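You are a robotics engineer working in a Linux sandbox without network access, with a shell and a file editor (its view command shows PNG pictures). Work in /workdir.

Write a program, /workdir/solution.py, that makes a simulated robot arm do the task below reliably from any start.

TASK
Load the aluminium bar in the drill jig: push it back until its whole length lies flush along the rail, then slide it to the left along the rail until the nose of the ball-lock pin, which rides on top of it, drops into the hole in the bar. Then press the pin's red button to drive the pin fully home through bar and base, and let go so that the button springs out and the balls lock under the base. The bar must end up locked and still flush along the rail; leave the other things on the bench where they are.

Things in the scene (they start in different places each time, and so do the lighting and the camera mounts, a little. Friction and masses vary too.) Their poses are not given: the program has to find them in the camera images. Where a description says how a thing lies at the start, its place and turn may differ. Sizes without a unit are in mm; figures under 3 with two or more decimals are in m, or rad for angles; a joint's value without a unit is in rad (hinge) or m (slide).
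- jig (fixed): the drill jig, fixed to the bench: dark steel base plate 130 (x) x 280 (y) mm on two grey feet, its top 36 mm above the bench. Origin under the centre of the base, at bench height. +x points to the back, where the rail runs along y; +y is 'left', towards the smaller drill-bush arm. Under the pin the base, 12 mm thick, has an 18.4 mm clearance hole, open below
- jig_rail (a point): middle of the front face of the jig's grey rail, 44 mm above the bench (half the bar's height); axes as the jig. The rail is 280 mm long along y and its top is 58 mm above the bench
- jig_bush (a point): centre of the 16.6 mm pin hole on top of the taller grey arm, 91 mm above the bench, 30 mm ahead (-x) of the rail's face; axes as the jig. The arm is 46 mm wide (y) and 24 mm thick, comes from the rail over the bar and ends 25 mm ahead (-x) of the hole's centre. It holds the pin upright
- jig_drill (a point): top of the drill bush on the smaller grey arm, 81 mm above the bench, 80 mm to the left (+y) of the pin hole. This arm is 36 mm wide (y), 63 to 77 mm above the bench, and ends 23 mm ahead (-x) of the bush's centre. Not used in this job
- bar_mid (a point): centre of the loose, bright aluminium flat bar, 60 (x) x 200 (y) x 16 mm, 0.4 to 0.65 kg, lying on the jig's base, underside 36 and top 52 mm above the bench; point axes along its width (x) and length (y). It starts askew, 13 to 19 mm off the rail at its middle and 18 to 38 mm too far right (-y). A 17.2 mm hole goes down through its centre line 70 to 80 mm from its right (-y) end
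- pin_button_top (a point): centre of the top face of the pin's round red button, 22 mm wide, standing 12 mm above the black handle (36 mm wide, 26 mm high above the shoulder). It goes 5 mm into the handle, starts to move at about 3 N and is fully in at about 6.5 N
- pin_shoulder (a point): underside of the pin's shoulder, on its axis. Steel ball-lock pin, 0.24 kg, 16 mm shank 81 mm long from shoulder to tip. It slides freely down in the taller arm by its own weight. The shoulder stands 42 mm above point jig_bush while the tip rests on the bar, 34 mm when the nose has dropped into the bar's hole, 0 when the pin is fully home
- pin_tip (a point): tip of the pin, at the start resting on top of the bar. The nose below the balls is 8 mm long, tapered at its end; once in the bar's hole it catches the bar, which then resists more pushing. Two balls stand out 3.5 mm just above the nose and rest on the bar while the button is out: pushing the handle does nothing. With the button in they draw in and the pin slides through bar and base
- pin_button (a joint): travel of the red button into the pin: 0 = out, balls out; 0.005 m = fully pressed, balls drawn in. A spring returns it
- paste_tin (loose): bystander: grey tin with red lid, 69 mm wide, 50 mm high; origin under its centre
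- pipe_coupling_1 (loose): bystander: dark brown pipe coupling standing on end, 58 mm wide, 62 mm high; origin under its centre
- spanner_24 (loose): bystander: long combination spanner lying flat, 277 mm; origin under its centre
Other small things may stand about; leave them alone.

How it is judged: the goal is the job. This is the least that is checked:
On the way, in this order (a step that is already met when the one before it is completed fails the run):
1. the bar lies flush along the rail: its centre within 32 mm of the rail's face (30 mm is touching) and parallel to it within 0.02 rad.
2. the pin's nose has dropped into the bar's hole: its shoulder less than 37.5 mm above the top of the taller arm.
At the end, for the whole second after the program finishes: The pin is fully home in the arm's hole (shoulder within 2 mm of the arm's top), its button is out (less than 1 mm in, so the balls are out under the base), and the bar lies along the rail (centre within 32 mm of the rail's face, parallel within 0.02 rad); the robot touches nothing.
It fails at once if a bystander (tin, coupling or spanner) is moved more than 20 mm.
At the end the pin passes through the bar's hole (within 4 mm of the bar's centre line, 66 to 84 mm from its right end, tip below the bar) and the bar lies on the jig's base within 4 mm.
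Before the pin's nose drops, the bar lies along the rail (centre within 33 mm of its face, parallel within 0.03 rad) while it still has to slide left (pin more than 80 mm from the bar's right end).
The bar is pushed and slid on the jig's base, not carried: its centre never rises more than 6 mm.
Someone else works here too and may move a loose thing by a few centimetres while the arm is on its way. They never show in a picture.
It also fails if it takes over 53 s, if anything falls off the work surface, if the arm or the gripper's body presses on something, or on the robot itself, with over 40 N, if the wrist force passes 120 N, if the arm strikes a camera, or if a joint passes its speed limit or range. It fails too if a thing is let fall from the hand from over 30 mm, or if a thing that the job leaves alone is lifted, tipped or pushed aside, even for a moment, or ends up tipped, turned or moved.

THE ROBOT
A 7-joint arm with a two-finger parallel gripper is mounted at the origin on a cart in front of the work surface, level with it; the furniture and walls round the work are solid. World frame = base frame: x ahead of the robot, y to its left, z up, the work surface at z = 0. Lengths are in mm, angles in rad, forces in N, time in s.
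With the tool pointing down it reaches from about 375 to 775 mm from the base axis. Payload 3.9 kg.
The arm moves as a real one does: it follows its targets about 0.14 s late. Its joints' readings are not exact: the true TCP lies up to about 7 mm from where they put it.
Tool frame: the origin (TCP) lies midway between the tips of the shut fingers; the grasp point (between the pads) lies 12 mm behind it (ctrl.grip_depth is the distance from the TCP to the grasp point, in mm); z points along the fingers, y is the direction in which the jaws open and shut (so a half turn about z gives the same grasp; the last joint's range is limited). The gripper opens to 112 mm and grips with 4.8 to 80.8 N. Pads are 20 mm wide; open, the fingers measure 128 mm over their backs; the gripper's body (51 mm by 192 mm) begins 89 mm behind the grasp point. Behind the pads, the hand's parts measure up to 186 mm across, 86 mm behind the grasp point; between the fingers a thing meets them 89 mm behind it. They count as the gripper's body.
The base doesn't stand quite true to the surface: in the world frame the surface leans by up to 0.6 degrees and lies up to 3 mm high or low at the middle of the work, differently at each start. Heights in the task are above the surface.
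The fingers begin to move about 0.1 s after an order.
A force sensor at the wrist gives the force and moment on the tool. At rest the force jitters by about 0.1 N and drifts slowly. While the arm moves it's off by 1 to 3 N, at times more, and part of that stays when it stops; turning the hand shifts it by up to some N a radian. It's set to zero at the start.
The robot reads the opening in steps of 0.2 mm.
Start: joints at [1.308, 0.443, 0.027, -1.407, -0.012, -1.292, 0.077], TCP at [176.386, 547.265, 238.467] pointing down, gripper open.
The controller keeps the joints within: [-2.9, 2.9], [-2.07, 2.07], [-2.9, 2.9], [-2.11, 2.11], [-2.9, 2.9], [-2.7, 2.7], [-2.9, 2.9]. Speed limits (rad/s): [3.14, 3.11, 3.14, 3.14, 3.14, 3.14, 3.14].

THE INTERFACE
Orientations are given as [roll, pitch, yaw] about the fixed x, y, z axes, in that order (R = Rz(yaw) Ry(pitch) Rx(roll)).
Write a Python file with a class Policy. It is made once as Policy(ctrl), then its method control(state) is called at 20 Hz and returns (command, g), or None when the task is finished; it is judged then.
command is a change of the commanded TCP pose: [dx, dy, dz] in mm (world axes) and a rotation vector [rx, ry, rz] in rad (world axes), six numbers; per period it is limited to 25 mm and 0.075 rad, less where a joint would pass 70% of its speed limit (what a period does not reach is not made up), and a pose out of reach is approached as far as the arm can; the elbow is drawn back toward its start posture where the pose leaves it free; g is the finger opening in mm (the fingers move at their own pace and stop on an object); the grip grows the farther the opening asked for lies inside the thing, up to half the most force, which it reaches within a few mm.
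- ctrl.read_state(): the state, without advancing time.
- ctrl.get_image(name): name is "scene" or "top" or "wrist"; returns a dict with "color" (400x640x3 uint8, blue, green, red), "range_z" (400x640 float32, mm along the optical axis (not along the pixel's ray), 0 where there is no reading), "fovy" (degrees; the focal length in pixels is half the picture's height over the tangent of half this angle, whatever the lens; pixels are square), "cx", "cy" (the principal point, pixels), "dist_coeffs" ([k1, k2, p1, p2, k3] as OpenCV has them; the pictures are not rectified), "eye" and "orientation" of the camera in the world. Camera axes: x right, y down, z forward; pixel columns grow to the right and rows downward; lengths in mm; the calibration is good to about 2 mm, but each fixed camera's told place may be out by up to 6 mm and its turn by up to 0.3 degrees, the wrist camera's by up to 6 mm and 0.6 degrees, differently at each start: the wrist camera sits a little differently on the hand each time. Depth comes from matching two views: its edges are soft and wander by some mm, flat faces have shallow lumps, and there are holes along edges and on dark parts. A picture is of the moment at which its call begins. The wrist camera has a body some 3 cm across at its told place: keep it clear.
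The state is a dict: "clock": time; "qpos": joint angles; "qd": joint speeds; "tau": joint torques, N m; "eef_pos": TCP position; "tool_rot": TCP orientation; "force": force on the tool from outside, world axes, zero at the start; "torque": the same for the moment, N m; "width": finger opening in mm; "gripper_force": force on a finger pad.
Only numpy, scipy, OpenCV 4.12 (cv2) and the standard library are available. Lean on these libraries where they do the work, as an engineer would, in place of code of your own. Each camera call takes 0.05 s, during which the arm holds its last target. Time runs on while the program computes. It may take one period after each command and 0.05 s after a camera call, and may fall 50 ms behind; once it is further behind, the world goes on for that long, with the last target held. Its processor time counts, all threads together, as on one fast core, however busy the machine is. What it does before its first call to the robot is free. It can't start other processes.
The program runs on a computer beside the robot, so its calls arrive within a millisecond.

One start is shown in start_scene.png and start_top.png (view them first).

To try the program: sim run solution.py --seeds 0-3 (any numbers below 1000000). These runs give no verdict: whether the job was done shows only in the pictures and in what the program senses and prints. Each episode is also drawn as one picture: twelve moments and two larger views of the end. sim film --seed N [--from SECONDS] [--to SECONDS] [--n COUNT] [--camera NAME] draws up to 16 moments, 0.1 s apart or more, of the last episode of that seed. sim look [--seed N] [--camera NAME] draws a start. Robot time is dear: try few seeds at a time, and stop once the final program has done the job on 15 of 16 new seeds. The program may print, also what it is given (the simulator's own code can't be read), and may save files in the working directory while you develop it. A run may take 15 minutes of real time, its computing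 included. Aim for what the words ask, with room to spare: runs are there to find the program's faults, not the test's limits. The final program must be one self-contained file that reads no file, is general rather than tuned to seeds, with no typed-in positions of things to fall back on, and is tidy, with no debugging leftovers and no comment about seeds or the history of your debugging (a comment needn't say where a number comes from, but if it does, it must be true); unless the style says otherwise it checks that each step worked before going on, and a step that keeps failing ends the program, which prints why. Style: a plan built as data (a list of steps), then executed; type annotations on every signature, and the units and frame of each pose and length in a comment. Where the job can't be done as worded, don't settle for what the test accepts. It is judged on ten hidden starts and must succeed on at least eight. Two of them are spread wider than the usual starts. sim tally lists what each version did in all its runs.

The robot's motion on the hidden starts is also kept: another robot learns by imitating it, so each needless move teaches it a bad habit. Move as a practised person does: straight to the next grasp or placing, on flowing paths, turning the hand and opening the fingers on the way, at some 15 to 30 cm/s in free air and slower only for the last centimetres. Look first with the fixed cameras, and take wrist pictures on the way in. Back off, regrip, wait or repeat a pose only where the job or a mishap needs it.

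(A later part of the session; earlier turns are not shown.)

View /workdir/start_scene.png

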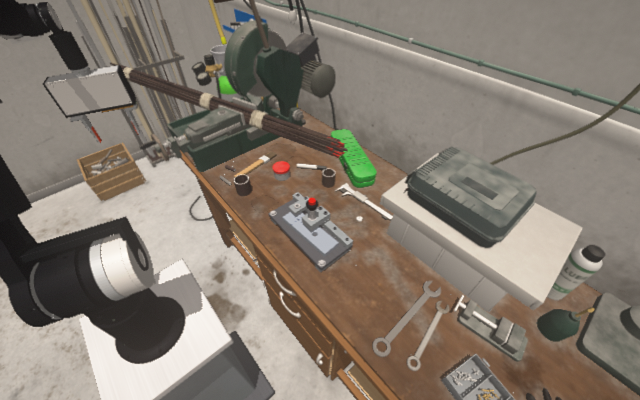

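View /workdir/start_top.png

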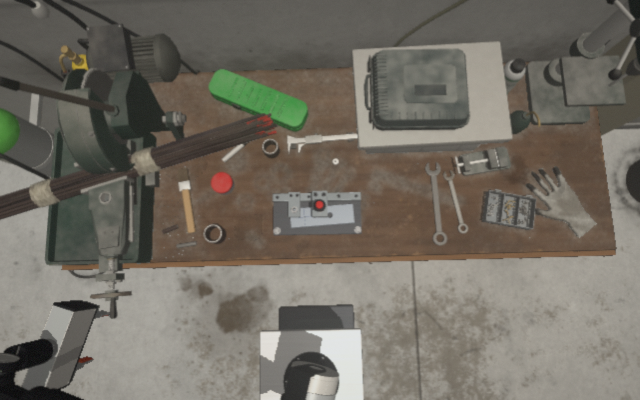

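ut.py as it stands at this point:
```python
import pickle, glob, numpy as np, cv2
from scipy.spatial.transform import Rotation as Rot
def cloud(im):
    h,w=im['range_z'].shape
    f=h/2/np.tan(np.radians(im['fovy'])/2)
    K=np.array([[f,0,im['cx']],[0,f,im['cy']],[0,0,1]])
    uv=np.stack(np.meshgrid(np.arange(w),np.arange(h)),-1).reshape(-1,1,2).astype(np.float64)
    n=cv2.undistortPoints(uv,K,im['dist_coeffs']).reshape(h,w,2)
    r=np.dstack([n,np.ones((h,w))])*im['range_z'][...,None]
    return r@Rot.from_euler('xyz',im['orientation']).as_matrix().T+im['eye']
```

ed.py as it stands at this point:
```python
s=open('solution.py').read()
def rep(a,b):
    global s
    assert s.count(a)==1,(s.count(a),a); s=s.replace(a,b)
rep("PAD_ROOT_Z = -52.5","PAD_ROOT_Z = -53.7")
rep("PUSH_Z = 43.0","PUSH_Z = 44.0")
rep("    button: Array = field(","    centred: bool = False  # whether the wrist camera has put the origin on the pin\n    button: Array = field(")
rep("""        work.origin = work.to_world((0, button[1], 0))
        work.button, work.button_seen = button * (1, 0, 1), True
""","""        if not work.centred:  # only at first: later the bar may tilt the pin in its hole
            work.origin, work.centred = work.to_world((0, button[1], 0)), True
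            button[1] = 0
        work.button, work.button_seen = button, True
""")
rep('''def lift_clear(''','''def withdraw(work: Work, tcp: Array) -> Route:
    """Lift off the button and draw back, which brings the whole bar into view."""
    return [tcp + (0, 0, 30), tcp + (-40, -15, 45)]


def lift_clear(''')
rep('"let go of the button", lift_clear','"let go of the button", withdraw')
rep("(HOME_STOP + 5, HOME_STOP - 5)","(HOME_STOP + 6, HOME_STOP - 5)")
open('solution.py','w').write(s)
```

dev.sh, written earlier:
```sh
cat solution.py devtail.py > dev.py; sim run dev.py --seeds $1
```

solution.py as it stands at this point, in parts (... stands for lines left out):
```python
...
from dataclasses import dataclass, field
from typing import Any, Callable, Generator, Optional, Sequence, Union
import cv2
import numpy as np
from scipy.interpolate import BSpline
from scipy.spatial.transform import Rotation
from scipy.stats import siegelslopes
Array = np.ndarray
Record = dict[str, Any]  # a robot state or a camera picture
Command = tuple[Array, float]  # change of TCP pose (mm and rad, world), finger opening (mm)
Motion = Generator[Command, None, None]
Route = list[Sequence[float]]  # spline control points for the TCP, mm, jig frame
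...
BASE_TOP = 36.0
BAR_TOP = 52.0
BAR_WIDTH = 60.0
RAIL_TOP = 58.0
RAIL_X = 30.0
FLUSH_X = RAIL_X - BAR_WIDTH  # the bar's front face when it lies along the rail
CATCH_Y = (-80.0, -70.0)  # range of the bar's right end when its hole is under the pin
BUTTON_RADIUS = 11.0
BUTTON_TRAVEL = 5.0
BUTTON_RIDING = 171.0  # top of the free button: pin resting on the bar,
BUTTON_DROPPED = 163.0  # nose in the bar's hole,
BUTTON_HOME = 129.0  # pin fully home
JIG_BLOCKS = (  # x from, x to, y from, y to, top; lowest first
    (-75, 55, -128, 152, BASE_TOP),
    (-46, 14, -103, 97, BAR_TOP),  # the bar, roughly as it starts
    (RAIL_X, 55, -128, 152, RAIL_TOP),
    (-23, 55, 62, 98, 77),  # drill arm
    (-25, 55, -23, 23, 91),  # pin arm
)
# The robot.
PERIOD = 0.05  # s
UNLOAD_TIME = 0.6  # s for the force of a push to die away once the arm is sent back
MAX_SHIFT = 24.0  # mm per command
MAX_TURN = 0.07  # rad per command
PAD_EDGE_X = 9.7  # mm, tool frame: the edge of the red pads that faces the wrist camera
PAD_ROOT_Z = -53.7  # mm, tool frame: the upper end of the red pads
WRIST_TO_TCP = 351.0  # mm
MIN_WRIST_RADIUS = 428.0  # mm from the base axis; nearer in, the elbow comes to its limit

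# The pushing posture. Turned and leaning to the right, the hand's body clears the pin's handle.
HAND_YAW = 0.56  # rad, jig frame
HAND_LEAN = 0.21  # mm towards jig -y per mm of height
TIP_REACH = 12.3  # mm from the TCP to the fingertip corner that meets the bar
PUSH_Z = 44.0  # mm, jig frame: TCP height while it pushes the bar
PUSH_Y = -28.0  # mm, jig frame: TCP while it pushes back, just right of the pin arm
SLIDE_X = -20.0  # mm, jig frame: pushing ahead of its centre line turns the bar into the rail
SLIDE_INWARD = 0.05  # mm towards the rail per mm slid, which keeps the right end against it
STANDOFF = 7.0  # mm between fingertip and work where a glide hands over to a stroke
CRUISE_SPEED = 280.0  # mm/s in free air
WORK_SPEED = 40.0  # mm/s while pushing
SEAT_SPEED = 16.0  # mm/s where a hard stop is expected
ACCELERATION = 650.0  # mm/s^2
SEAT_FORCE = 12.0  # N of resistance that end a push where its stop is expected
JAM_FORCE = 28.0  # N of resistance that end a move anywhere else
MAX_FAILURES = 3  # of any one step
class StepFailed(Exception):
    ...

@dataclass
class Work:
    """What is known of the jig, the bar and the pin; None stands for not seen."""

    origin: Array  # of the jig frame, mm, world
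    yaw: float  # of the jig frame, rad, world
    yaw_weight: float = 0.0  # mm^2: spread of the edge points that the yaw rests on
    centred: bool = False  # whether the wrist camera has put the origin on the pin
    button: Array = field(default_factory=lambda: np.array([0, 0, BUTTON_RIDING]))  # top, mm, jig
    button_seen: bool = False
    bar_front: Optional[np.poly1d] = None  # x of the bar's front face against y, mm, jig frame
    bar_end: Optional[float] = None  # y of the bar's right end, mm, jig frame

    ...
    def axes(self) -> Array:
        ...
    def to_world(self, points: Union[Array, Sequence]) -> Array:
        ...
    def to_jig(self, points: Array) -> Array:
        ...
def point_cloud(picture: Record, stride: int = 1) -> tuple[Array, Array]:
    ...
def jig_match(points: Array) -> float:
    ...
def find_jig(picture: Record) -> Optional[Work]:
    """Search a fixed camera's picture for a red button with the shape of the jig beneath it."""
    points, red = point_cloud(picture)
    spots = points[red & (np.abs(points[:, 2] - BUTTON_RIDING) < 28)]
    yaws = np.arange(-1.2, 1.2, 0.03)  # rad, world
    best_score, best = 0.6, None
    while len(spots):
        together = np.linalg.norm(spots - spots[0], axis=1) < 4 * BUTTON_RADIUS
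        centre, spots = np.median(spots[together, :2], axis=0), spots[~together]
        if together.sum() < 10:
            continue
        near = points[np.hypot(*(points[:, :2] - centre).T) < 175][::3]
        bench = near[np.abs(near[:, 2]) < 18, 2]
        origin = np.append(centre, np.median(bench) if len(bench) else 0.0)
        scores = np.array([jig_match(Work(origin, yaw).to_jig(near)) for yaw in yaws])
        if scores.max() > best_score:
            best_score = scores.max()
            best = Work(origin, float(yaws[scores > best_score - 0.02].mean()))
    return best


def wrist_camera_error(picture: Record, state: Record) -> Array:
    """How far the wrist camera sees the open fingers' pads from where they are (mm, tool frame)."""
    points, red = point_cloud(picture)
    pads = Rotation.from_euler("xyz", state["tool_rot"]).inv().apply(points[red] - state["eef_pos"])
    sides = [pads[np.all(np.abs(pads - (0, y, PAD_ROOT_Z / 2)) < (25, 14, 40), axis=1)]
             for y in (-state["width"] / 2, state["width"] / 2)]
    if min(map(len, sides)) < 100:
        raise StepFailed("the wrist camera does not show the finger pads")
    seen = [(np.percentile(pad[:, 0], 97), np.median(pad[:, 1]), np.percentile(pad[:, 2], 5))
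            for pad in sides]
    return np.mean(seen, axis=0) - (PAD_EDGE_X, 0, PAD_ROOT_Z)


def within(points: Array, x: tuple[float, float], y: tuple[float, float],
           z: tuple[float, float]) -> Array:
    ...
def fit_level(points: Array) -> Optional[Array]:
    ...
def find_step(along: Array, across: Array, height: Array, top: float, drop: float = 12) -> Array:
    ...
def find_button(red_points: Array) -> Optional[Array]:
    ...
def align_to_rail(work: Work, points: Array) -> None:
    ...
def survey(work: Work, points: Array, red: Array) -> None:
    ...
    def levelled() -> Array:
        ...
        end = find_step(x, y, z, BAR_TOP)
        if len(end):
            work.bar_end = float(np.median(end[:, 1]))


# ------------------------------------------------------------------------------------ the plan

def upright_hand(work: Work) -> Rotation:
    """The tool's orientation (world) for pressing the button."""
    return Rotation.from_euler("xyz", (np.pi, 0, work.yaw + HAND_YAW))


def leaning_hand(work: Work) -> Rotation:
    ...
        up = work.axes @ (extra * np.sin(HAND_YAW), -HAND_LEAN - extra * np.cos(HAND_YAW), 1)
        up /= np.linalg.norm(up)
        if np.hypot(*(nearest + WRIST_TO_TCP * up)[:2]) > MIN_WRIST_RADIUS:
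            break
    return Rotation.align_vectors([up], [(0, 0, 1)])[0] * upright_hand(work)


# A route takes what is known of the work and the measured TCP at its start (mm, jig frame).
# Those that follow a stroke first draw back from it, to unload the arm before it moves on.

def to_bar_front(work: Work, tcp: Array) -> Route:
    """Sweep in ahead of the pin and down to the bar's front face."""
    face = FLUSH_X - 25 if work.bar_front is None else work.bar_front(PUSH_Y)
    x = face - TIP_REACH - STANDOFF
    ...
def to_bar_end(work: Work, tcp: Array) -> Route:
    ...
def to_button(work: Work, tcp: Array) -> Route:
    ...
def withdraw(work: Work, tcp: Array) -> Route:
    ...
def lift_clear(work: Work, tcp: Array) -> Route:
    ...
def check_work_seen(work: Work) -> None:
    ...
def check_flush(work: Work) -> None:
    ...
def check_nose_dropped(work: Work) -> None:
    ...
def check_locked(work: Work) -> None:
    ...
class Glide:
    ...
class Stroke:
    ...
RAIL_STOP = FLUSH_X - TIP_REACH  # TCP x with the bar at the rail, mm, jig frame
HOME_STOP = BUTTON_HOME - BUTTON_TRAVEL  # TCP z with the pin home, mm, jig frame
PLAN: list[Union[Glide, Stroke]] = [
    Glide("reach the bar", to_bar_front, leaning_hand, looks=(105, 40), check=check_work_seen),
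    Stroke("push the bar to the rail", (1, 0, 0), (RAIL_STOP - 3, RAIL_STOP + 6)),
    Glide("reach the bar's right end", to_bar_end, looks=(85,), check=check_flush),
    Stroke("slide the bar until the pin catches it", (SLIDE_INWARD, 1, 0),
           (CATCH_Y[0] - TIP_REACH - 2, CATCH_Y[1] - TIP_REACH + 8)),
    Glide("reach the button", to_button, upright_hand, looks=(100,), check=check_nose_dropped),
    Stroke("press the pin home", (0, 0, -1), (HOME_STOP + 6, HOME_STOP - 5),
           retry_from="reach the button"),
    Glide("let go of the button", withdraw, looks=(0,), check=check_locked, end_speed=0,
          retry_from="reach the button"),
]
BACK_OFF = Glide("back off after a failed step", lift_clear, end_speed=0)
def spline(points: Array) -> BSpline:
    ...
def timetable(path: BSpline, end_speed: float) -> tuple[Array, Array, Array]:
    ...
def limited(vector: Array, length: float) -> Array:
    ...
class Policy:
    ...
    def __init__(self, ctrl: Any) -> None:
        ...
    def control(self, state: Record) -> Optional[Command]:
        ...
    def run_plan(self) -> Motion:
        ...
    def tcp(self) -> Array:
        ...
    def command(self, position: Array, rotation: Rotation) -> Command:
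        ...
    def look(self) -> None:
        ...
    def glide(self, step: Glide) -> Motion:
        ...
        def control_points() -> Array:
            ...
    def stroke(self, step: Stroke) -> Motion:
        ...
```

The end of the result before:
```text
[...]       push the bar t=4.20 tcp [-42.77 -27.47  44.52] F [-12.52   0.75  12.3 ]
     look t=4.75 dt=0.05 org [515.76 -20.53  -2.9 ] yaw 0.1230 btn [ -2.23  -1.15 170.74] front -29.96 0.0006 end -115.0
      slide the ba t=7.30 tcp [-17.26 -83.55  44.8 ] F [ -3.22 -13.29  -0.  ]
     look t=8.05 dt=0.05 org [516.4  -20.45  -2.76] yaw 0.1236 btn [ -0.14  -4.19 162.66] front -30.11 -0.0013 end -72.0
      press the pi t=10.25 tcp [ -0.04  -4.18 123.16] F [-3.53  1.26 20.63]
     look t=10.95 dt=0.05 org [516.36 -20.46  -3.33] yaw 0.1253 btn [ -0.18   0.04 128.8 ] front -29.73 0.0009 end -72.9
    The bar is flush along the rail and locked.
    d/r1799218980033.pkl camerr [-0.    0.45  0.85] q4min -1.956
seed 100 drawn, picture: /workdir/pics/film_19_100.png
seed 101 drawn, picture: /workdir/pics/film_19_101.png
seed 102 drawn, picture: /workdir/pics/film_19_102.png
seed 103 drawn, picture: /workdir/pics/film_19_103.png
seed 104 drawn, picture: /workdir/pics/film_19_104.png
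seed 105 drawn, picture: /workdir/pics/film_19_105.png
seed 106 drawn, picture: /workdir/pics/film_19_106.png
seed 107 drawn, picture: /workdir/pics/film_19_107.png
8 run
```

```bash
cd /workdir; cat > chk.py <<'E'
from ut import *
import solution as S,sys,itertools
np.set_printoptions(precision=2,suppress=True,linewidth=200)
jm=S.jig_match
for fn in sorted(glob.glob('d/r*'))[-int(sys.argv[1]):]:
    d=pickle.load(open(fn,'rb'));sc=[]
    S.jig_match=lambda p:(sc.append(jm(p)),sc[-1])[1]
    S.find_jig(d['ims'][0][2]);o=[]
    for n,g in itertools.groupby(d['log'],lambda l:l[0]):
        g=list(g);F=np.array([l[4] for l in g])
        if n.startswith('reach'): F=F[9:];o.append('%.1f'%np.linalg.norm(F-np.median(F,0),axis=1).max())
        if n.startswith('slide'): o.append('fric %.1f'%(F[0,1]-np.median(F[14:-10,1])))
    cl=1e9
    for n,st,t,c,f in d['log'][30:]:
        R=Rot.from_euler('z',-d['pri'][-1][1])*Rot.from_euler('xyz',st['tool_rot'])
        if n.startswith(('press','let')): continue
        for z,r in((133,18),(146,18),(159,18),(171,11)):
            a=np.linspace(0,6.28,24);p=R.inv().apply(np.c_[r*np.cos(a),r*np.sin(a),a*0+z]-t)
            cl=min(cl,np.linalg.norm(np.maximum(np.c_[abs(p[:,0])-25.5,abs(p[:,1])-96,p[:,2]+97.5],0),axis=1).min())
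    print(fn[-10:],'scores',np.sort(np.reshape(sc,(-1,80)).max(1)),'glide F',o,'zmin %.1f'%min(l[2][2] for l in d['log']),'body-pin %.1f'%cl)
E
python3 chk.py 8
cat solution.py devtail.py > fault.py; cat >> fault.py <<'E'
_Q=Policy
class Policy(_Q):
    done=None
    def stroke(s,step):
        s.done=s.done or set()
        if step.name in s.done: yield from super().stroke(step); return
        s.done.add(step.name); print('  (cut short:',step.name,')')
        for i,c in zip(range({'pu':6,'sl':9,'pr':1}[step.name[:2]]),super().stroke(step)): yield c
        for i in range(5): yield s.command(s.position,s.rotation)
E
sim run fault.py --seeds 107
```

View /workdir/pics/film_19_103.png

```text
868667.pkl scores [0.23 0.84] glide F ['2.1', '2.5', 'fric 1.5', '1.7'] zmin 41.6 body-pin 17.3
871896.pkl scores [0.21 0.23 0.77] glide F ['2.5', '3.4', 'fric 1.2', '1.8'] zmin 41.6 body-pin 16.9
879768.pkl scores [0.23 0.79] glide F ['2.0', '2.2', 'fric 2.4', '2.1'] zmin 40.7 body-pin 17.7
892023.pkl scores [0.23 0.77] glide F ['2.0', '2.3', 'fric 1.4', '2.1'] zmin 41.2 body-pin 17.3
952655.pkl scores [0.23 0.83] glide F ['2.1', '2.6', 'fric 0.8', '1.8'] zmin 41.8 body-pin 17.4
971844.pkl scores [0.21 0.23 0.78] glide F ['2.5', '2.7', 'fric 1.6', '1.5'] zmin 41.3 body-pin 17.7
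972953.pkl scores [0.24 0.84] glide F ['3.5', '1.7', 'fric 1.1', '2.1'] zmin 42.0 body-pin 17.6
980033.pkl scores [0.17 0.23 0.79] glide F ['2.4', '2.4', 'fric 2.3', '1.9'] zmin 41.5 body-pin 17.8
seed 107: ran (24.3 s)
  peaks (forces smoothed over 0.04 s; joint_speed as a share of its limit): {'wrist_N': 22.87, 'joint_speed': 0.25}
  printed:
     look t=2.75 dt=0.05 org [515.79 -20.53  -3.5 ] yaw 0.1245 btn [  0.29   0.   170.81] front -45.91 -0.0966 end -110.6
     look t=3.05 dt=0.05 org [515.73 -20.54  -3.2 ] yaw 0.1235 btn [  0.05  -1.29 170.74] front -46.62 -0.1002 end -111.6
      (cut short: push the bar to the rail )
     look t=4.45 dt=0.05 org [515.61 -20.55  -2.93] yaw 0.1234 btn [ -2.53  -1.62 170.77] front -42.25 -0.1104 end -112.4
    Step 'reach the bar's right end' failed: the bar is 12.2 mm off the rail and -0.110 rad askew.
     look t=6.80 dt=0.05 org [516.19 -20.48  -3.02] yaw 0.1232 btn [ -2.93  -0.34 170.74] front -41.38 -0.1126 end -109.7
     look t=7.10 dt=0.05 org [515.88 -20.52  -3.11] yaw 0.1234 btn [ -2.64  -0.62 170.83] front -41.79 -0.1120 end -111.3
      push the bar t=8.10 tcp [-42.85 -26.24  44.63] F [-12.38   0.62  11.2 ]
     look t=8.65 dt=0.05 org [515.77 -20.53  -2.81] yaw 0.1231 btn [ -2.48  -1.06 170.77] front -29.96 -0.0013 end -114.2
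      (cut short: slide the bar until the pin catches it )
     look t=10.85 dt=0.05 org [516.53 -20.43  -2.56] yaw 0.1238 btn [ -0.59  -4.15 170.74] front -29.93 -0.0031 end -101.8
    Step 'reach the button' failed: the pin's nose has not dropped into the bar's hole.
     look t=12.95 dt=0.05 org [516.25 -20.47  -3.22] yaw 0.1239 btn [ -0.38  -2.85 170.73] front -29.19 -0.0009 end -101.4
     look t=13.20 dt=0.05 org [515.96 -20.51  -3.08] yaw 0.1241 btn [  0.04  -3.26 170.77] front -29.19 -0.0004 end -102.3
      push the bar t=14.00 tcp [-42.83 -27.83  45.24] F [-13.86  -2.24  13.8 ]
     look t=14.50 dt=0.05 org [515.68 -20.54  -2.85] yaw 0.1240 btn [  0.03  -4.12 170.8 ] front -29.61 0.0011 end -103.5
      slide the ba t=16.70 tcp [-18.13 -83.53  44.68] F [ -5.45 -13.56  -1.41]
     look t=17.45 dt=0.05 org [516.43 -20.45  -2.75] yaw 0.1240 btn [ -0.48  -3.95 162.64] front -30.22 -0.0010 end -71.9
      (cut short: press the pin home )
     look t=19.15 dt=0.05 org [516.82 -20.4   -3.31] yaw 0.1247 btn [ -0.65  -2.77 162.68] front -29.48 -0.0014 end -70.0
    Step 'let go of the button' failed: the button stands +33.7 mm from its locked height.
     look t=20.05 dt=0.05 org [516.96 -20.38  -3.29] yaw 0.1255 btn [ -1.23  -2.89 162.43] front -28.62 -0.0072 end -69.8
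      press the pi t=22.25 tcp [ -1.02  -2.8  123.78] F [-3.35  1.51 20.06]
     look t=22.95 dt=0.05 org [516.57 -20.43  -3.29] yaw 0.1258 btn [ -0.75   0.08 128.72] front -29.74 -0.0004 end -72.9
    The bar is flush along the rail and locked.
    d/r1799219302203.pkl camerr [-0.    0.45  0.85] q4min -1.956
seed 107 drawn, picture: /workdir/pics/film_20_107.png
1 run
```

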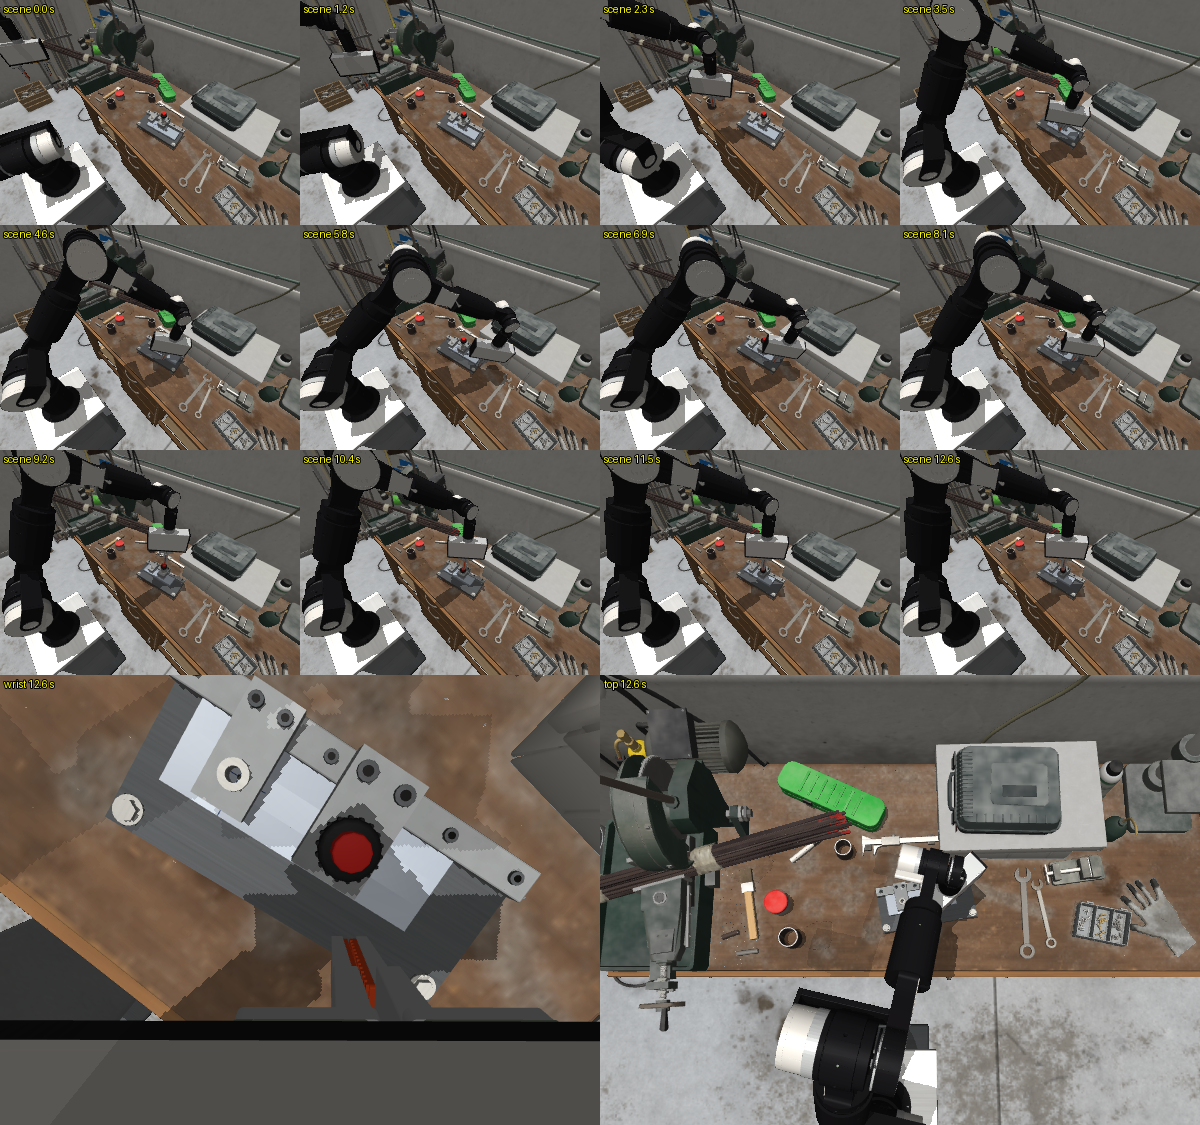

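```bash
cd /workdir; cat > ed.py <<'E'
s=open('solution.py').read()
def rep(a,b):
    global s
    assert s.count(a)==1,(s.count(a),a); s=s.replace(a,b)
def between(a,b,new):
    global s
    i=s.index(a);j=s.index(b,i);s=s[:i]+new+s[j:]
rep("best_score, best = 0.6, None","best_score, best = 0.5, None")
rep("""    return best

""","""    if best is not None:
        distance = np.hypot(*(points[:, :2] - best.origin[:2]).T)
        tall = points[(distance > 60) & (distance < 330) & (points[:, 2] > BODY_LOWEST)][::2]
        best.obstacles = np.vstack([tall, np.minimum(tall, (np.inf, np.inf, PUSH_Z - BODY_Z))])
    return best

""")
rep("    yaw_weight: float","    obstacles: Optional[Array] = None  # points on and in tall things round the jig, mm, world\n    yaw_weight: float")
rep("WRIST_TO_TCP = 351.0","""BODY_HALF_SIZE = (25.5, 96.0)  # mm, tool x and y: the gripper's body
BODY_Z = -98.0  # mm, tool frame: where the body begins
BODY_LOWEST = 80.0  # mm, world: the body never comes down to this height
BODY_MARGIN = 25.0  # mm to keep between the body and things round the jig
WRIST_TO_TCP = 351.0""")
between("def upright_hand","# A route takes",'''def posture(work: Work, sway: float) -> Rotation:
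    """A tool orientation (world) that clears the pin; `sway` is extra lean, mm per mm of height.

    A positive sway leans in the plane of the jaws, which takes the wrist away from the robot.
    A negative one leans and turns the body towards the robot, away from things behind the jig.
    """
    out, back = max(sway, 0), max(-sway, 0)
    up = work.axes @ (out * np.sin(HAND_YAW) - back, -HAND_LEAN - out * np.cos(HAND_YAW), 1)
    down = Rotation.from_euler("xyz", (np.pi, 0, work.yaw + HAND_YAW - back))
    return Rotation.align_vectors([up], [(0, 0, 1)])[0] * down


def leaning_hand(work: Work) -> Rotation:
    """The posture (world) for pushing the bar: the least sway that gives reach and room."""
    nearest, farthest = work.to_world([(-72, PUSH_Y, PUSH_Z), (SLIDE_X, -140, PUSH_Z)])  # TCP, mm

    def shortfall(hand: Rotation) -> float:
        """The reach or the room that the posture lacks, mm."""
        wrist = nearest + hand.apply((0, 0, -WRIST_TO_TCP))
        things = hand.inv().apply(np.vstack([work.obstacles - tcp for tcp in (nearest, farthest)]))
        outside = np.column_stack([np.abs(things[:, :2]) - BODY_HALF_SIZE, things[:, 2] - BODY_Z])
        room = np.linalg.norm(np.maximum(outside, 0), axis=1).min(initial=np.inf)
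        return max(0.0, MIN_WRIST_RADIUS - np.hypot(*wrist[:2]), BODY_MARGIN - room)

    sways = sorted(0.03 * np.arange(-9, 11), key=abs)
    return min((posture(work, sway) for sway in sways), key=shortfall)


def upright_hand(work: Work) -> Rotation:
    """The posture (world) for pressing the button: the leaning one, stood upright."""
    hand = leaning_hand(work)
    return Rotation.align_vectors([(0, 0, -1)], [hand.apply((0, 0, 1))])[0] * hand


''')
rep("hand.inv().apply(np.vstack([work.obstacles - tcp for tcp in (nearest, farthest)]))","np.vstack([work.obstacles - tcp for tcp in (nearest, farthest)]) @ hand.as_matrix()")
rep('''Rotation.from_euler("xyz", state["tool_rot"]).inv().apply(points[red] - state["eef_pos"])''','''(points[red] - state["eef_pos"]) @ tool_axes''')
rep('''    pads = (points''','''    tool_axes = Rotation.from_euler("xyz", state["tool_rot"]).as_matrix()
    pads = (points''')
open('solution.py','w').write(s)
E
python3 ed.py; cat > t2.py <<'E'
from ut import *
import solution as S,time
for fn in sorted(glob.glob('d/r*')):
    d=pickle.load(open(fn,'rb'));w=S.find_jig(d['ims'][0][2]);t=time.time();h=S.leaning_hand(w);t=time.time()-t
    u=h.apply((0,0,-1))@w.axes;print(w.origin.round(),round(w.yaw,2),len(w.obstacles),(u/u[2]).round(2),round(t,3),(S.upright_hand(w).as_euler('xyz')-[0,0,w.yaw]).round(2))
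E
python3 t2.py
for s in $(seq 200 259); do echo $s $(sim look --seed $s --camera top); done > looks.txt
python3 - <<'E'
import cv2,numpy as np
I=[]
for l in open('/workdir/looks.txt'):
    a=l.split();i=cv2.imread(a[-1])[125:275,220:450].copy();cv2.putText(i,a[0],(2,145),0,.5,(0,255,255),1);I.append(i)
I+=[I[0]*0]*4
cv2.imwrite('/workdir/a.png',np.vstack([np.hstack(I[k*8:k*8+8]) for k in range(8)]))
E
```

View /workdir/a.png

```text
[ 587. -109.    5.] -0.22 6366 [-0.   -0.21  1.  ] 0.05 [3.14 0.   0.56]
[473. -71.  -5.] 0.02 1454 [-0.   -0.21  1.  ] 0.026 [3.14 0.   0.56]
[473. -71.  -5.] 0.02 1454 [-0.   -0.21  1.  ] 0.018 [3.14 0.   0.56]
[ 539. -180.    2.] -0.27 5982 [-0.   -0.21  1.  ] 0.048 [3.14 0.   0.56]
[616.  92.  -3.] 0.23 3634 [-0.27 -0.21  1.  ] 0.036 [3.14 0.   0.29]
[ 587. -109.    5.] -0.22 6366 [-0.   -0.21  1.  ] 0.05 [3.14 0.   0.56]
[511. -50.  -1.] -0.01 2366 [-0.   -0.21  1.  ] 0.024 [3.14 0.   0.56]
[594.  39.  -4.] 0.05 3594 [-0.   -0.21  1.  ] 0.036 [3.14 0.   0.56]
[ 584. -129.   -3.] 0.17 6768 [-0.03 -0.21  1.  ] 0.055 [3.14 0.   0.53]
[ 583. -146.   -2.] -0.18 6654 [-0.   -0.21  1.  ] 0.049 [3.14 0.   0.56]
[506. -23.  -2.] -0.19 2504 [-0.   -0.21  1.  ] 0.037 [3.14 0.   0.56]
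[ 489. -172.   -6.] -0.03 3890 [-0.   -0.21  1.  ] 0.041 [3.14 0.   0.56]
[542. 110.   0.] -0.01 2432 [-0.   -0.21  1.  ] 0.029 [3.14 0.   0.56]
[518. -30.  -6.] 0.12 2462 [-0.   -0.21  1.  ] 0.032 [3.14 0.   0.56]
[518. -30.  -6.] 0.12 2462 [-0.   -0.21  1.  ] 0.031 [3.14 0.   0.56]
```

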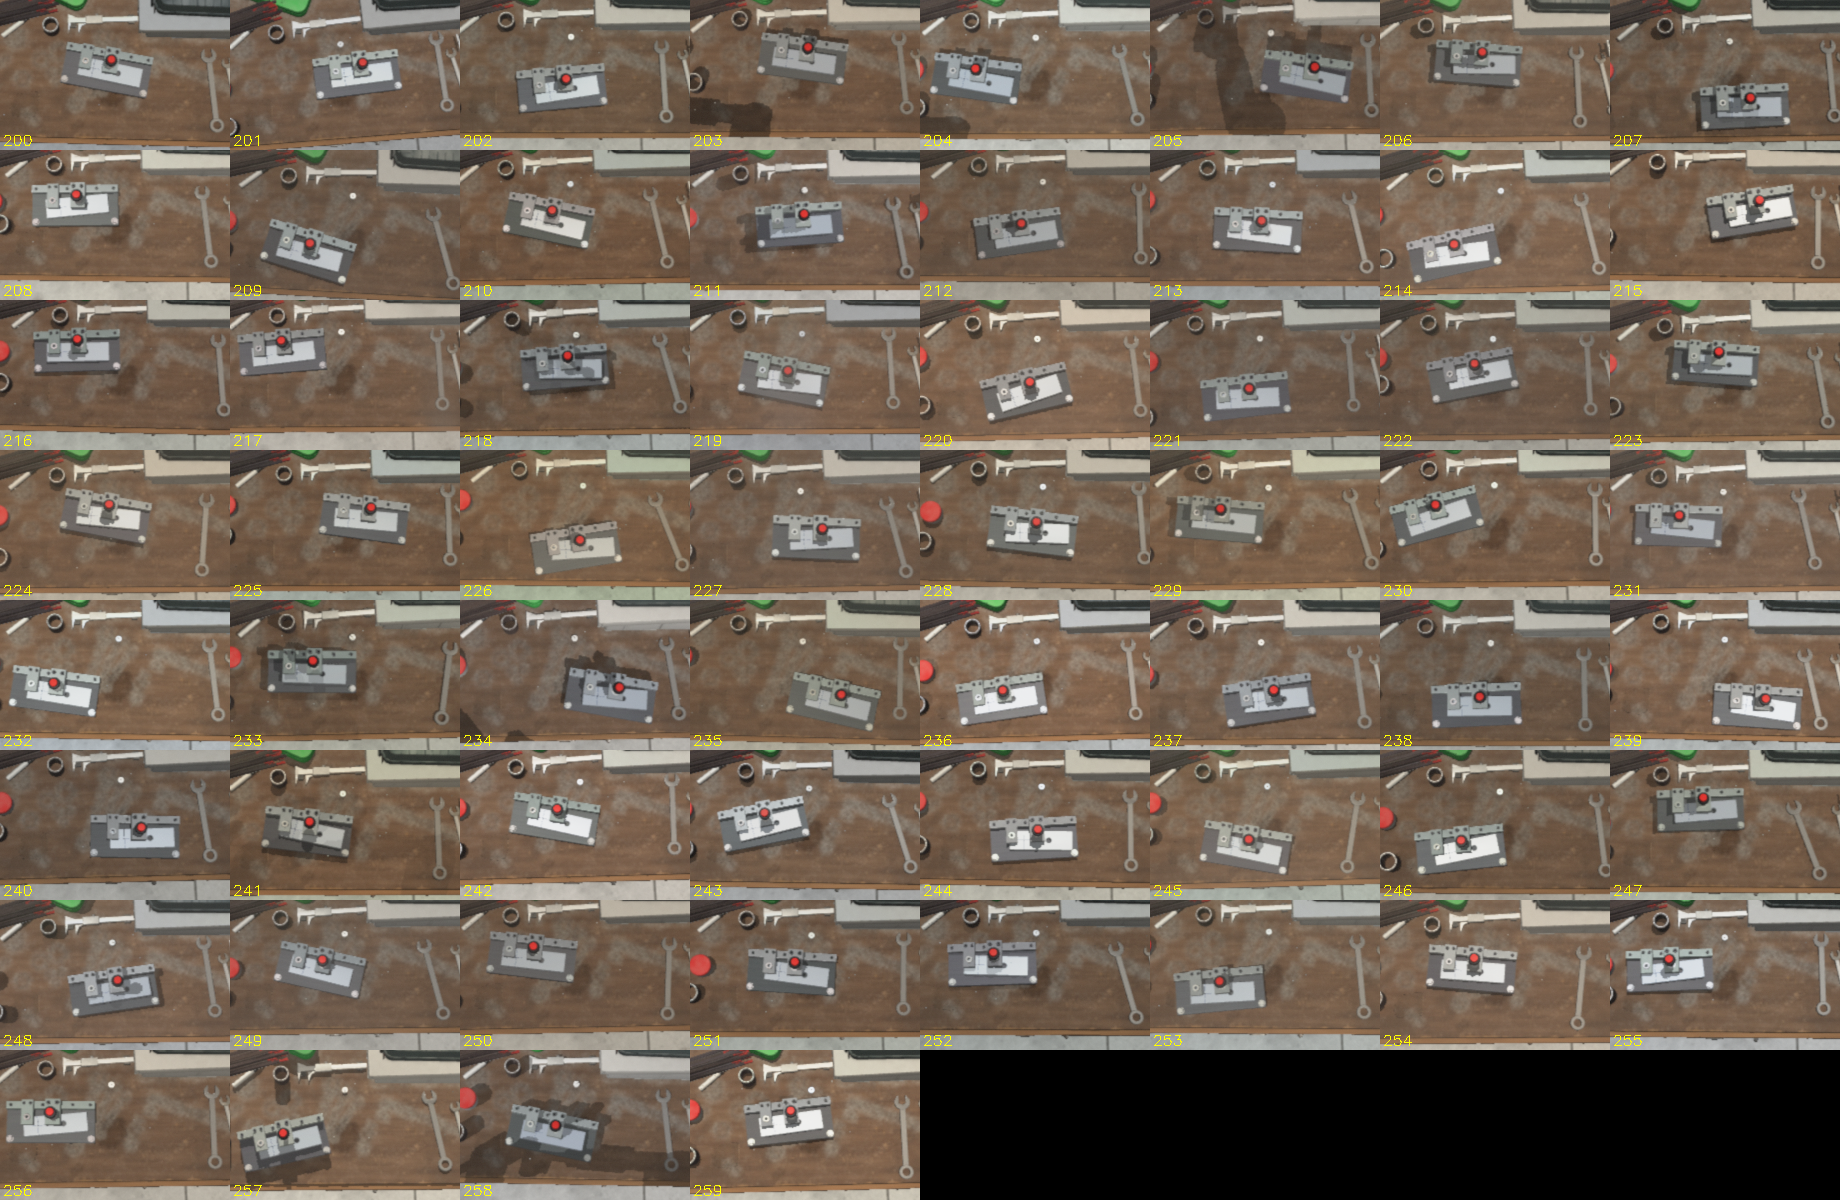

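```bash
cd /workdir; sed -i 's/(points\[:, 2\] > BODY_LOWEST)\]\[::2\]/(points[:, 2] > BODY_LOWEST)][::4]/' solution.py
python3 - <<'E'
import cv2,numpy as np
o=[]
for l in open('/workdir/looks.txt'):
    a=l.split();i=cv2.imread(a[-1])[160:260,255:400];f=cv2.blur(i.astype(float),(5,5));v,u=np.unravel_index((f[...,2]-f[...,1]).argmax(),f.shape[:2])
    o.append((*cv2.cvtColor(i,cv2.COLOR_BGR2HSV)[v,u][[1,2,0]].tolist(),a[0]))
print(sorted(o)[:8],min(x[1] for x in o))
E
sh dev.sh 214,215,219,230,257; python3 chk.py 5
```

```text
[(156, 200, 2, '219'), (156, 222, 2, '243'), (162, 243, 2, '259'), (164, 232, 2, '246'), (166, 239, 2, '254'), (167, 233, 2, '214'), (169, 216, 2, '213'), (169, 223, 1, '228')] 195
seed 214: ran (11.4 s, 0.05 s of it while the program computed)
  peaks (forces smoothed over 0.04 s; joint_speed as a share of its limit): {'wrist_N': 27.18, 'joint_speed': 0.25}
  printed:
     look t=2.55 dt=0.05 org [492.62  51.94  -2.94] yaw 0.1975 btn [ -1.09   0.   171.29] front -46.31 0.0947 end -95.5
     look t=2.85 dt=0.05 org [492.32  51.88  -2.77] yaw 0.1979 btn [ -0.49   0.25 171.32] front -46.22 0.0952 end -94.2
      push the bar t=4.10 tcp [-42.71 -27.09  44.67] F [-12.18  -0.06  12.12]
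     look t=4.55 dt=0.05 org [492.5   51.91  -2.35] yaw 0.1980 btn [ -0.8    1.05 171.35] front -30.14 -0.0004 end -92.5
      slide the ba t=6.55 tcp [-18.29 -81.27  44.68] F [ -4.23 -12.34  -0.02]
     look t=7.30 dt=0.05 org [493.39  52.09  -2.86] yaw 0.1982 btn [ -1.75  -1.95 163.15] front -30.30 -0.0017 end -71.4
      press the pi t=9.35 tcp [ -1.43  -1.74 125.05] F [-4.39  0.4  22.25]
     look t=10.05 dt=0.05 org [492.72  51.96  -2.63] yaw 0.1994 btn [ -1.06   0.03 129.14] front -30.05 -0.0006 end -73.2
    The bar is flush along the rail and locked.
    d/r1799220094250.pkl camerr [1.08 0.68 0.11] q4min -1.937
seed 215: ran (13.2 s, 0.05 s of it while the program computed)
  peaks (forces smoothed over 0.04 s; joint_speed as a share of its limit): {'wrist_N': 22.94, 'joint_speed': 0.27}
  printed:
     look t=3.45 dt=0.05 org [ 590.11 -195.34   -4.16] yaw 0.1815 btn [  2.32   0.   171.07] front -45.30 -0.0138 end -111.1
     look t=3.80 dt=0.05 org [ 590.5  -195.26   -3.79] yaw 0.1820 btn [  1.69  -0.69 171.13] front -45.33 -0.0111 end -111.3
      push the bar t=5.05 tcp [-41.68 -27.78  44.33] F [-13.58   1.11   8.17]
     look t=5.60 dt=0.05 org [ 590.93 -195.19   -3.2 ] yaw 0.1822 btn [  1.48  -0.76 171.11] front -29.83 0.0010 end -112.4
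      slide the ba t=8.20 tcp [-17.4  -82.9   44.91] F [ -1.25 -12.18  -1.95]
     look t=9.00 dt=0.05 org [ 591.19 -195.14   -3.06] yaw 0.1832 btn [  1.12  -3.4  162.92] front -30.52 0.0024 end -72.6
      press the pi t=11.15 tcp [  1.88  -2.51 123.6 ] F [-1.55  3.85 18.23]
     look t=11.85 dt=0.05 org [ 590.68 -195.23   -3.55] yaw 0.1835 btn [  0.48  -0.81 129.01] front -29.92 0.0006 end -74.4
    The bar is flush along the rail and locked.
    d/r1799220103779.pkl camerr [ 0.63 -0.8   0.93] q4min -1.954
seed 219: ran (12.2 s)
  peaks (forces smoothed over 0.04 s; joint_speed as a share of its limit): {'wrist_N': 22.91, 'joint_speed': 0.25}
  printed:
     look t=2.75 dt=0.05 org [539.07 -43.31  -5.71] yaw -0.2062 btn [  0.14   0.   171.12] front -45.74 -0.0870 end -109.9
     look t=3.05 dt=0.05 org [538.97 -43.29  -5.4 ] yaw -0.2049 btn [  0.74   0.15 171.15] front -45.42 -0.0859 end -110.1
      push the bar t=4.15 tcp [-42.34 -27.27  44.44] F [-13.19   1.24  15.19]
     look t=4.70 dt=0.05 org [539.44 -43.38  -4.98] yaw -0.2048 btn [ -1.57   0.74 171.16] front -29.83 0.0001 end -112.1
      slide the ba t=7.25 tcp [-17.39 -81.8   44.68] F [ -2.98 -12.94   1.06]
     look t=8.00 dt=0.05 org [539.97 -43.49  -5.05] yaw -0.2037 btn [  0.96  -2.62 162.95] front -30.14 -0.0036 end -71.2
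      press the pi t=10.15 tcp [  1.06  -2.29 123.96] F [-3.14 -0.05 18.36]
     look t=10.85 dt=0.05 org [539.29 -43.35  -5.33] yaw -0.2028 btn [  0.46   0.77 128.96] front -29.45 -0.0013 end -72.9
    The bar is flush along the rail and locked.
    d/r1799220104329.pkl camerr [-0.1   0.4  -2.99] q4min -1.966
seed 230: ran (11.7 s, 0.05 s of it while the program computed)
  peaks (forces smoothed over 0.04 s; joint_speed as a share of its limit): {'wrist_N': 23.38, 'joint_speed': 0.25}
  printed:
     look t=2.60 dt=0.05 org [592.53  85.39  -6.86] yaw 0.2459 btn [ -0.83   0.   171.34] front -45.79 -0.0785 end -94.8
     look t=2.90 dt=0.05 org [592.82  85.47  -6.68] yaw 0.2460 btn [ -1.23  -0.21 171.33] front -46.29 -0.0774 end -94.3
      push the bar t=4.05 tcp [-41.94 -27.62  44.59] F [-14.13   0.86  14.88]
     look t=4.50 dt=0.05 org [592.47  85.38  -6.1 ] yaw 0.2462 btn [ -2.71   0.99 171.32] front -29.77 0.0028 end -96.1
      slide the ba t=6.80 tcp [-18.15 -81.15  44.77] F [ -3.63 -13.06  -0.25]
     look t=7.55 dt=0.05 org [593.75  85.7   -6.77] yaw 0.2468 btn [ -1.55  -2.21 163.4 ] front -31.35 0.0022 end -72.3
      press the pi t=9.65 tcp [ -1.27  -1.96 125.04] F [-2.95  0.97 16.4 ]
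     look t=10.35 dt=0.05 org [593.34  85.6   -6.77] yaw 0.2472 btn [ -1.4    0.15 129.17] front -30.28 0.0061 end -73.8
    The bar is flush along the rail and locked.
    d/r1799220094182.pkl camerr [-4.58 -3.29 -3.49] q4min -1.911
seed 257: ran (11.65 s)
  peaks (forces smoothed over 0.04 s; joint_speed as a share of its limit): {'wrist_N': 24.32, 'joint_speed': 0.22}
  printed:
     look t=2.40 dt=0.05 org [517.49  96.65  -4.96] yaw 0.2178 btn [ -1.24   0.   170.71] front -42.59 -0.0264 end -105.2
     look t=2.70 dt=0.05 org [517.22  96.59  -5.  ] yaw 0.2177 btn [ -1.1   -0.2  170.83] front -42.68 -0.0297 end -105.1
      push the bar t=3.75 tcp [-42.86 -27.08  44.78] F [-12.82   0.27  13.17]
     look t=4.25 dt=0.05 org [517.17  96.58  -4.95] yaw 0.2177 btn [ -3.36   0.6  170.82] front -29.65 0.0006 end -105.8
      slide the ba t=6.70 tcp [-17.54 -81.78  44.8 ] F [ -2.74 -12.64   0.02]
     look t=7.45 dt=0.05 org [518.37  96.84  -5.34] yaw 0.2185 btn [ -0.92  -2.41 162.81] front -30.11 -0.0028 end -71.4
      press the pi t=9.60 tcp [ -0.64  -2.14 124.21] F [-4.8   1.18 20.88]
     look t=10.30 dt=0.05 org [518.36  96.84  -5.12] yaw 0.2194 btn [ -1.92   0.79 128.75] front -29.85 -0.0009 end -73.0
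    The bar is flush along the rail and locked.
    d/r1799220177789.pkl camerr [-4.1   2.22 -4.37] q4min -1.891
seed 214 drawn, picture: /workdir/pics/film_25_214.png
seed 215 drawn, picture: /workdir/pics/film_25_215.png
seed 219 drawn, picture: /workdir/pics/film_25_219.png
seed 230 drawn, picture: /workdir/pics/film_25_230.png
seed 257 drawn, picture: /workdir/pics/film_25_257.png
5 run
094182.pkl scores [0.15 0.23 0.79] glide F ['2.6', '2.6', 'fric 1.7', '2.0'] zmin 41.1 body-pin 28.8
094250.pkl scores [0.24 0.81] glide F ['3.0', '2.7', 'fric 1.1', '1.8'] zmin 41.8 body-pin 17.5
103779.pkl scores [0.18 0.22 0.79] glide F ['2.6', '2.9', 'fric 1.1', '1.9'] zmin 40.4 body-pin 20.9
104329.pkl scores [0.22 0.82] glide F ['2.6', '2.3', 'fric 2.0', '1.7'] zmin 41.8 body-pin 17.3
177789.pkl scores [0.18 0.24 0.81] glide F ['1.7', '2.9', 'fric 2.0', '1.5'] zmin 41.6 body-pin 17.7
```

```bash
cd /workdir; for a in "0.24 3" "-0.27 1"; do set -- $a; cat solution.py devtail.py | sed "s/sways = sorted.*/sways = [$1]/" > fault.py; sim run fault.py --seeds $2; done; python3 chk.py 2
python3 - <<'E'
import sys;sys.path.insert(0,'/workdir')
from ut import *
import solution as S
for fn in sorted(glob.glob('/workdir/d/r*'))[-16:]:
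    d=pickle.load(open(fn,'rb'));W=[im for n,st,im in d['ims'] if n=='wrist'][1:];o=[]
    for im,(org,y,e) in list(zip(W,d['pri']))[1:5]:
        P=S.Work(org,y).to_jig(cloud(im)-e);m=(np.hypot(P[...,0],P[...,1])<6)&(P[...,2]>120)&(P[...,2]<175)
        h=cv2.cvtColor(im['color'],cv2.COLOR_BGR2HSV)[m];o.append(np.percentile(h[:,1:],5,axis=0).astype(int).tolist())
    print(o)
E
```

```text
seed 3: ran (12.05 s)
  peaks (forces smoothed over 0.04 s; joint_speed as a share of its limit): {'wrist_N': 25.83, 'joint_speed': 0.27}
  printed:
     look t=2.80 dt=0.05 org [471.46 -63.16  -7.2 ] yaw 0.0400 btn [ -0.47   0.   171.07] front -47.70 0.0634 end -101.7
     look t=3.10 dt=0.05 org [471.83 -63.14  -6.8 ] yaw 0.0406 btn [ -0.74  -0.49 170.91] front -47.98 0.0689 end -102.3
      push the bar t=4.40 tcp [-42.87 -27.21  44.54] F [-12.35  -0.32  12.71]
     look t=4.90 dt=0.05 org [472.21 -63.13  -6.24] yaw 0.0413 btn [ -3.59  -0.65 170.91] front -29.99 -0.0022 end -101.7
      slide the ba t=7.15 tcp [-17.69 -81.27  44.63] F [ -5.09 -13.14   3.41]
     look t=7.90 dt=0.05 org [472.45 -63.12  -6.27] yaw 0.0425 btn [ -0.99  -3.08 163.08] front -30.33 -0.0006 end -71.7
      press the pi t=10.00 tcp [ -0.72  -2.73 123.98] F [-3.85  1.74 20.48]
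     look t=10.70 dt=0.05 org [471.88 -63.14  -6.77] yaw 0.0443 btn [ -1.15   0.33 128.8 ] front -29.54 -0.0035 end -72.6
    The bar is flush along the rail and locked.
    d/r1799220313948.pkl camerr [-0.41 -0.55 -3.7 ] q4min -1.983
seed 3 drawn, picture: /workdir/pics/film_26_3.png
1 run
seed 1: ran (12.0 s)
  peaks (forces smoothed over 0.04 s; joint_speed as a share of its limit): {'wrist_N': 22.48, 'joint_speed': 0.29}
  printed:
     look t=2.60 dt=0.05 org [616.71  89.06  -5.18] yaw 0.2297 btn [  0.66   0.   171.  ] front -47.13 0.0195 end -102.5
     look t=2.90 dt=0.05 org [616.6   89.03  -4.91] yaw 0.2301 btn [  0.93   0.34 171.  ] front -47.16 0.0241 end -102.0
      push the bar t=4.10 tcp [-40.89 -26.96  44.54] F [-12.43   1.15  13.45]
     look t=4.60 dt=0.05 org [616.44  88.99  -4.33] yaw 0.2306 btn [ -0.75   0.86 171.  ] front -29.66 0.0032 end -101.8
      slide the ba t=7.05 tcp [-17.78 -80.2   44.79] F [ -3.44 -12.87  -0.98]
     look t=7.80 dt=0.05 org [617.07  89.14  -4.46] yaw 0.2311 btn [  1.92  -2.23 163.1 ] front -30.58 0.0081 end -71.4
      press the pi t=9.95 tcp [  2.07  -1.96 123.98] F [-3.88  0.54 12.01]
     look t=10.65 dt=0.05 org [617.47  89.24  -4.9 ] yaw 0.2318 btn [ -0.45   0.24 129.05] front -30.29 0.0072 end -71.9
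    The bar is flush along the rail and locked.
    d/r1799220416760.pkl camerr [-2.95 -4.77 -1.96] q4min -1.926
seed 1 drawn, picture: /workdir/pics/film_27_1.png
1 run
313948.pkl scores [0.17 0.23 0.79] glide F ['2.4', '2.7', 'fric 1.8', '1.7'] zmin 41.6 body-pin 18.1
416760.pkl scores [0.18 0.23 0.79] glide F ['4.0', '2.5', 'fric 2.0', '2.7'] zmin 41.1 body-pin 26.3
[[153, 227], [162, 220], [170, 221], [175, 216]]
[[177, 243], [185, 176], [182, 190], [184, 162]]
[[154, 243], [166, 245], [155, 234], [135, 158]]
[[163, 229], [178, 241], [166, 247], [167, 220]]
[[159, 235], [179, 227], [161, 243], [146, 244]]
[[173, 192], [182, 249], [172, 251], [155, 246]]
[[140, 242], [158, 252], [158, 251], [160, 248]]
[[183, 214], [195, 210], [189, 221], [186, 221]]
[[183, 214], [194, 208], [182, 214], [181, 215]]
[[187, 167], [192, 183], [188, 169], [179, 162]]
[[181, 179], [168, 255], [162, 191], [183, 171]]
[[174, 235], [196, 222], [187, 244], [169, 252]]
[[174, 235], [187, 239], [181, 247], [183, 234]]
[[173, 223], [181, 226], [170, 228], [165, 226]]
[[179, 231], [197, 211], [168, 250], [188, 153]]
[[183, 243], [188, 243], [185, 249], [165, 253]]
```

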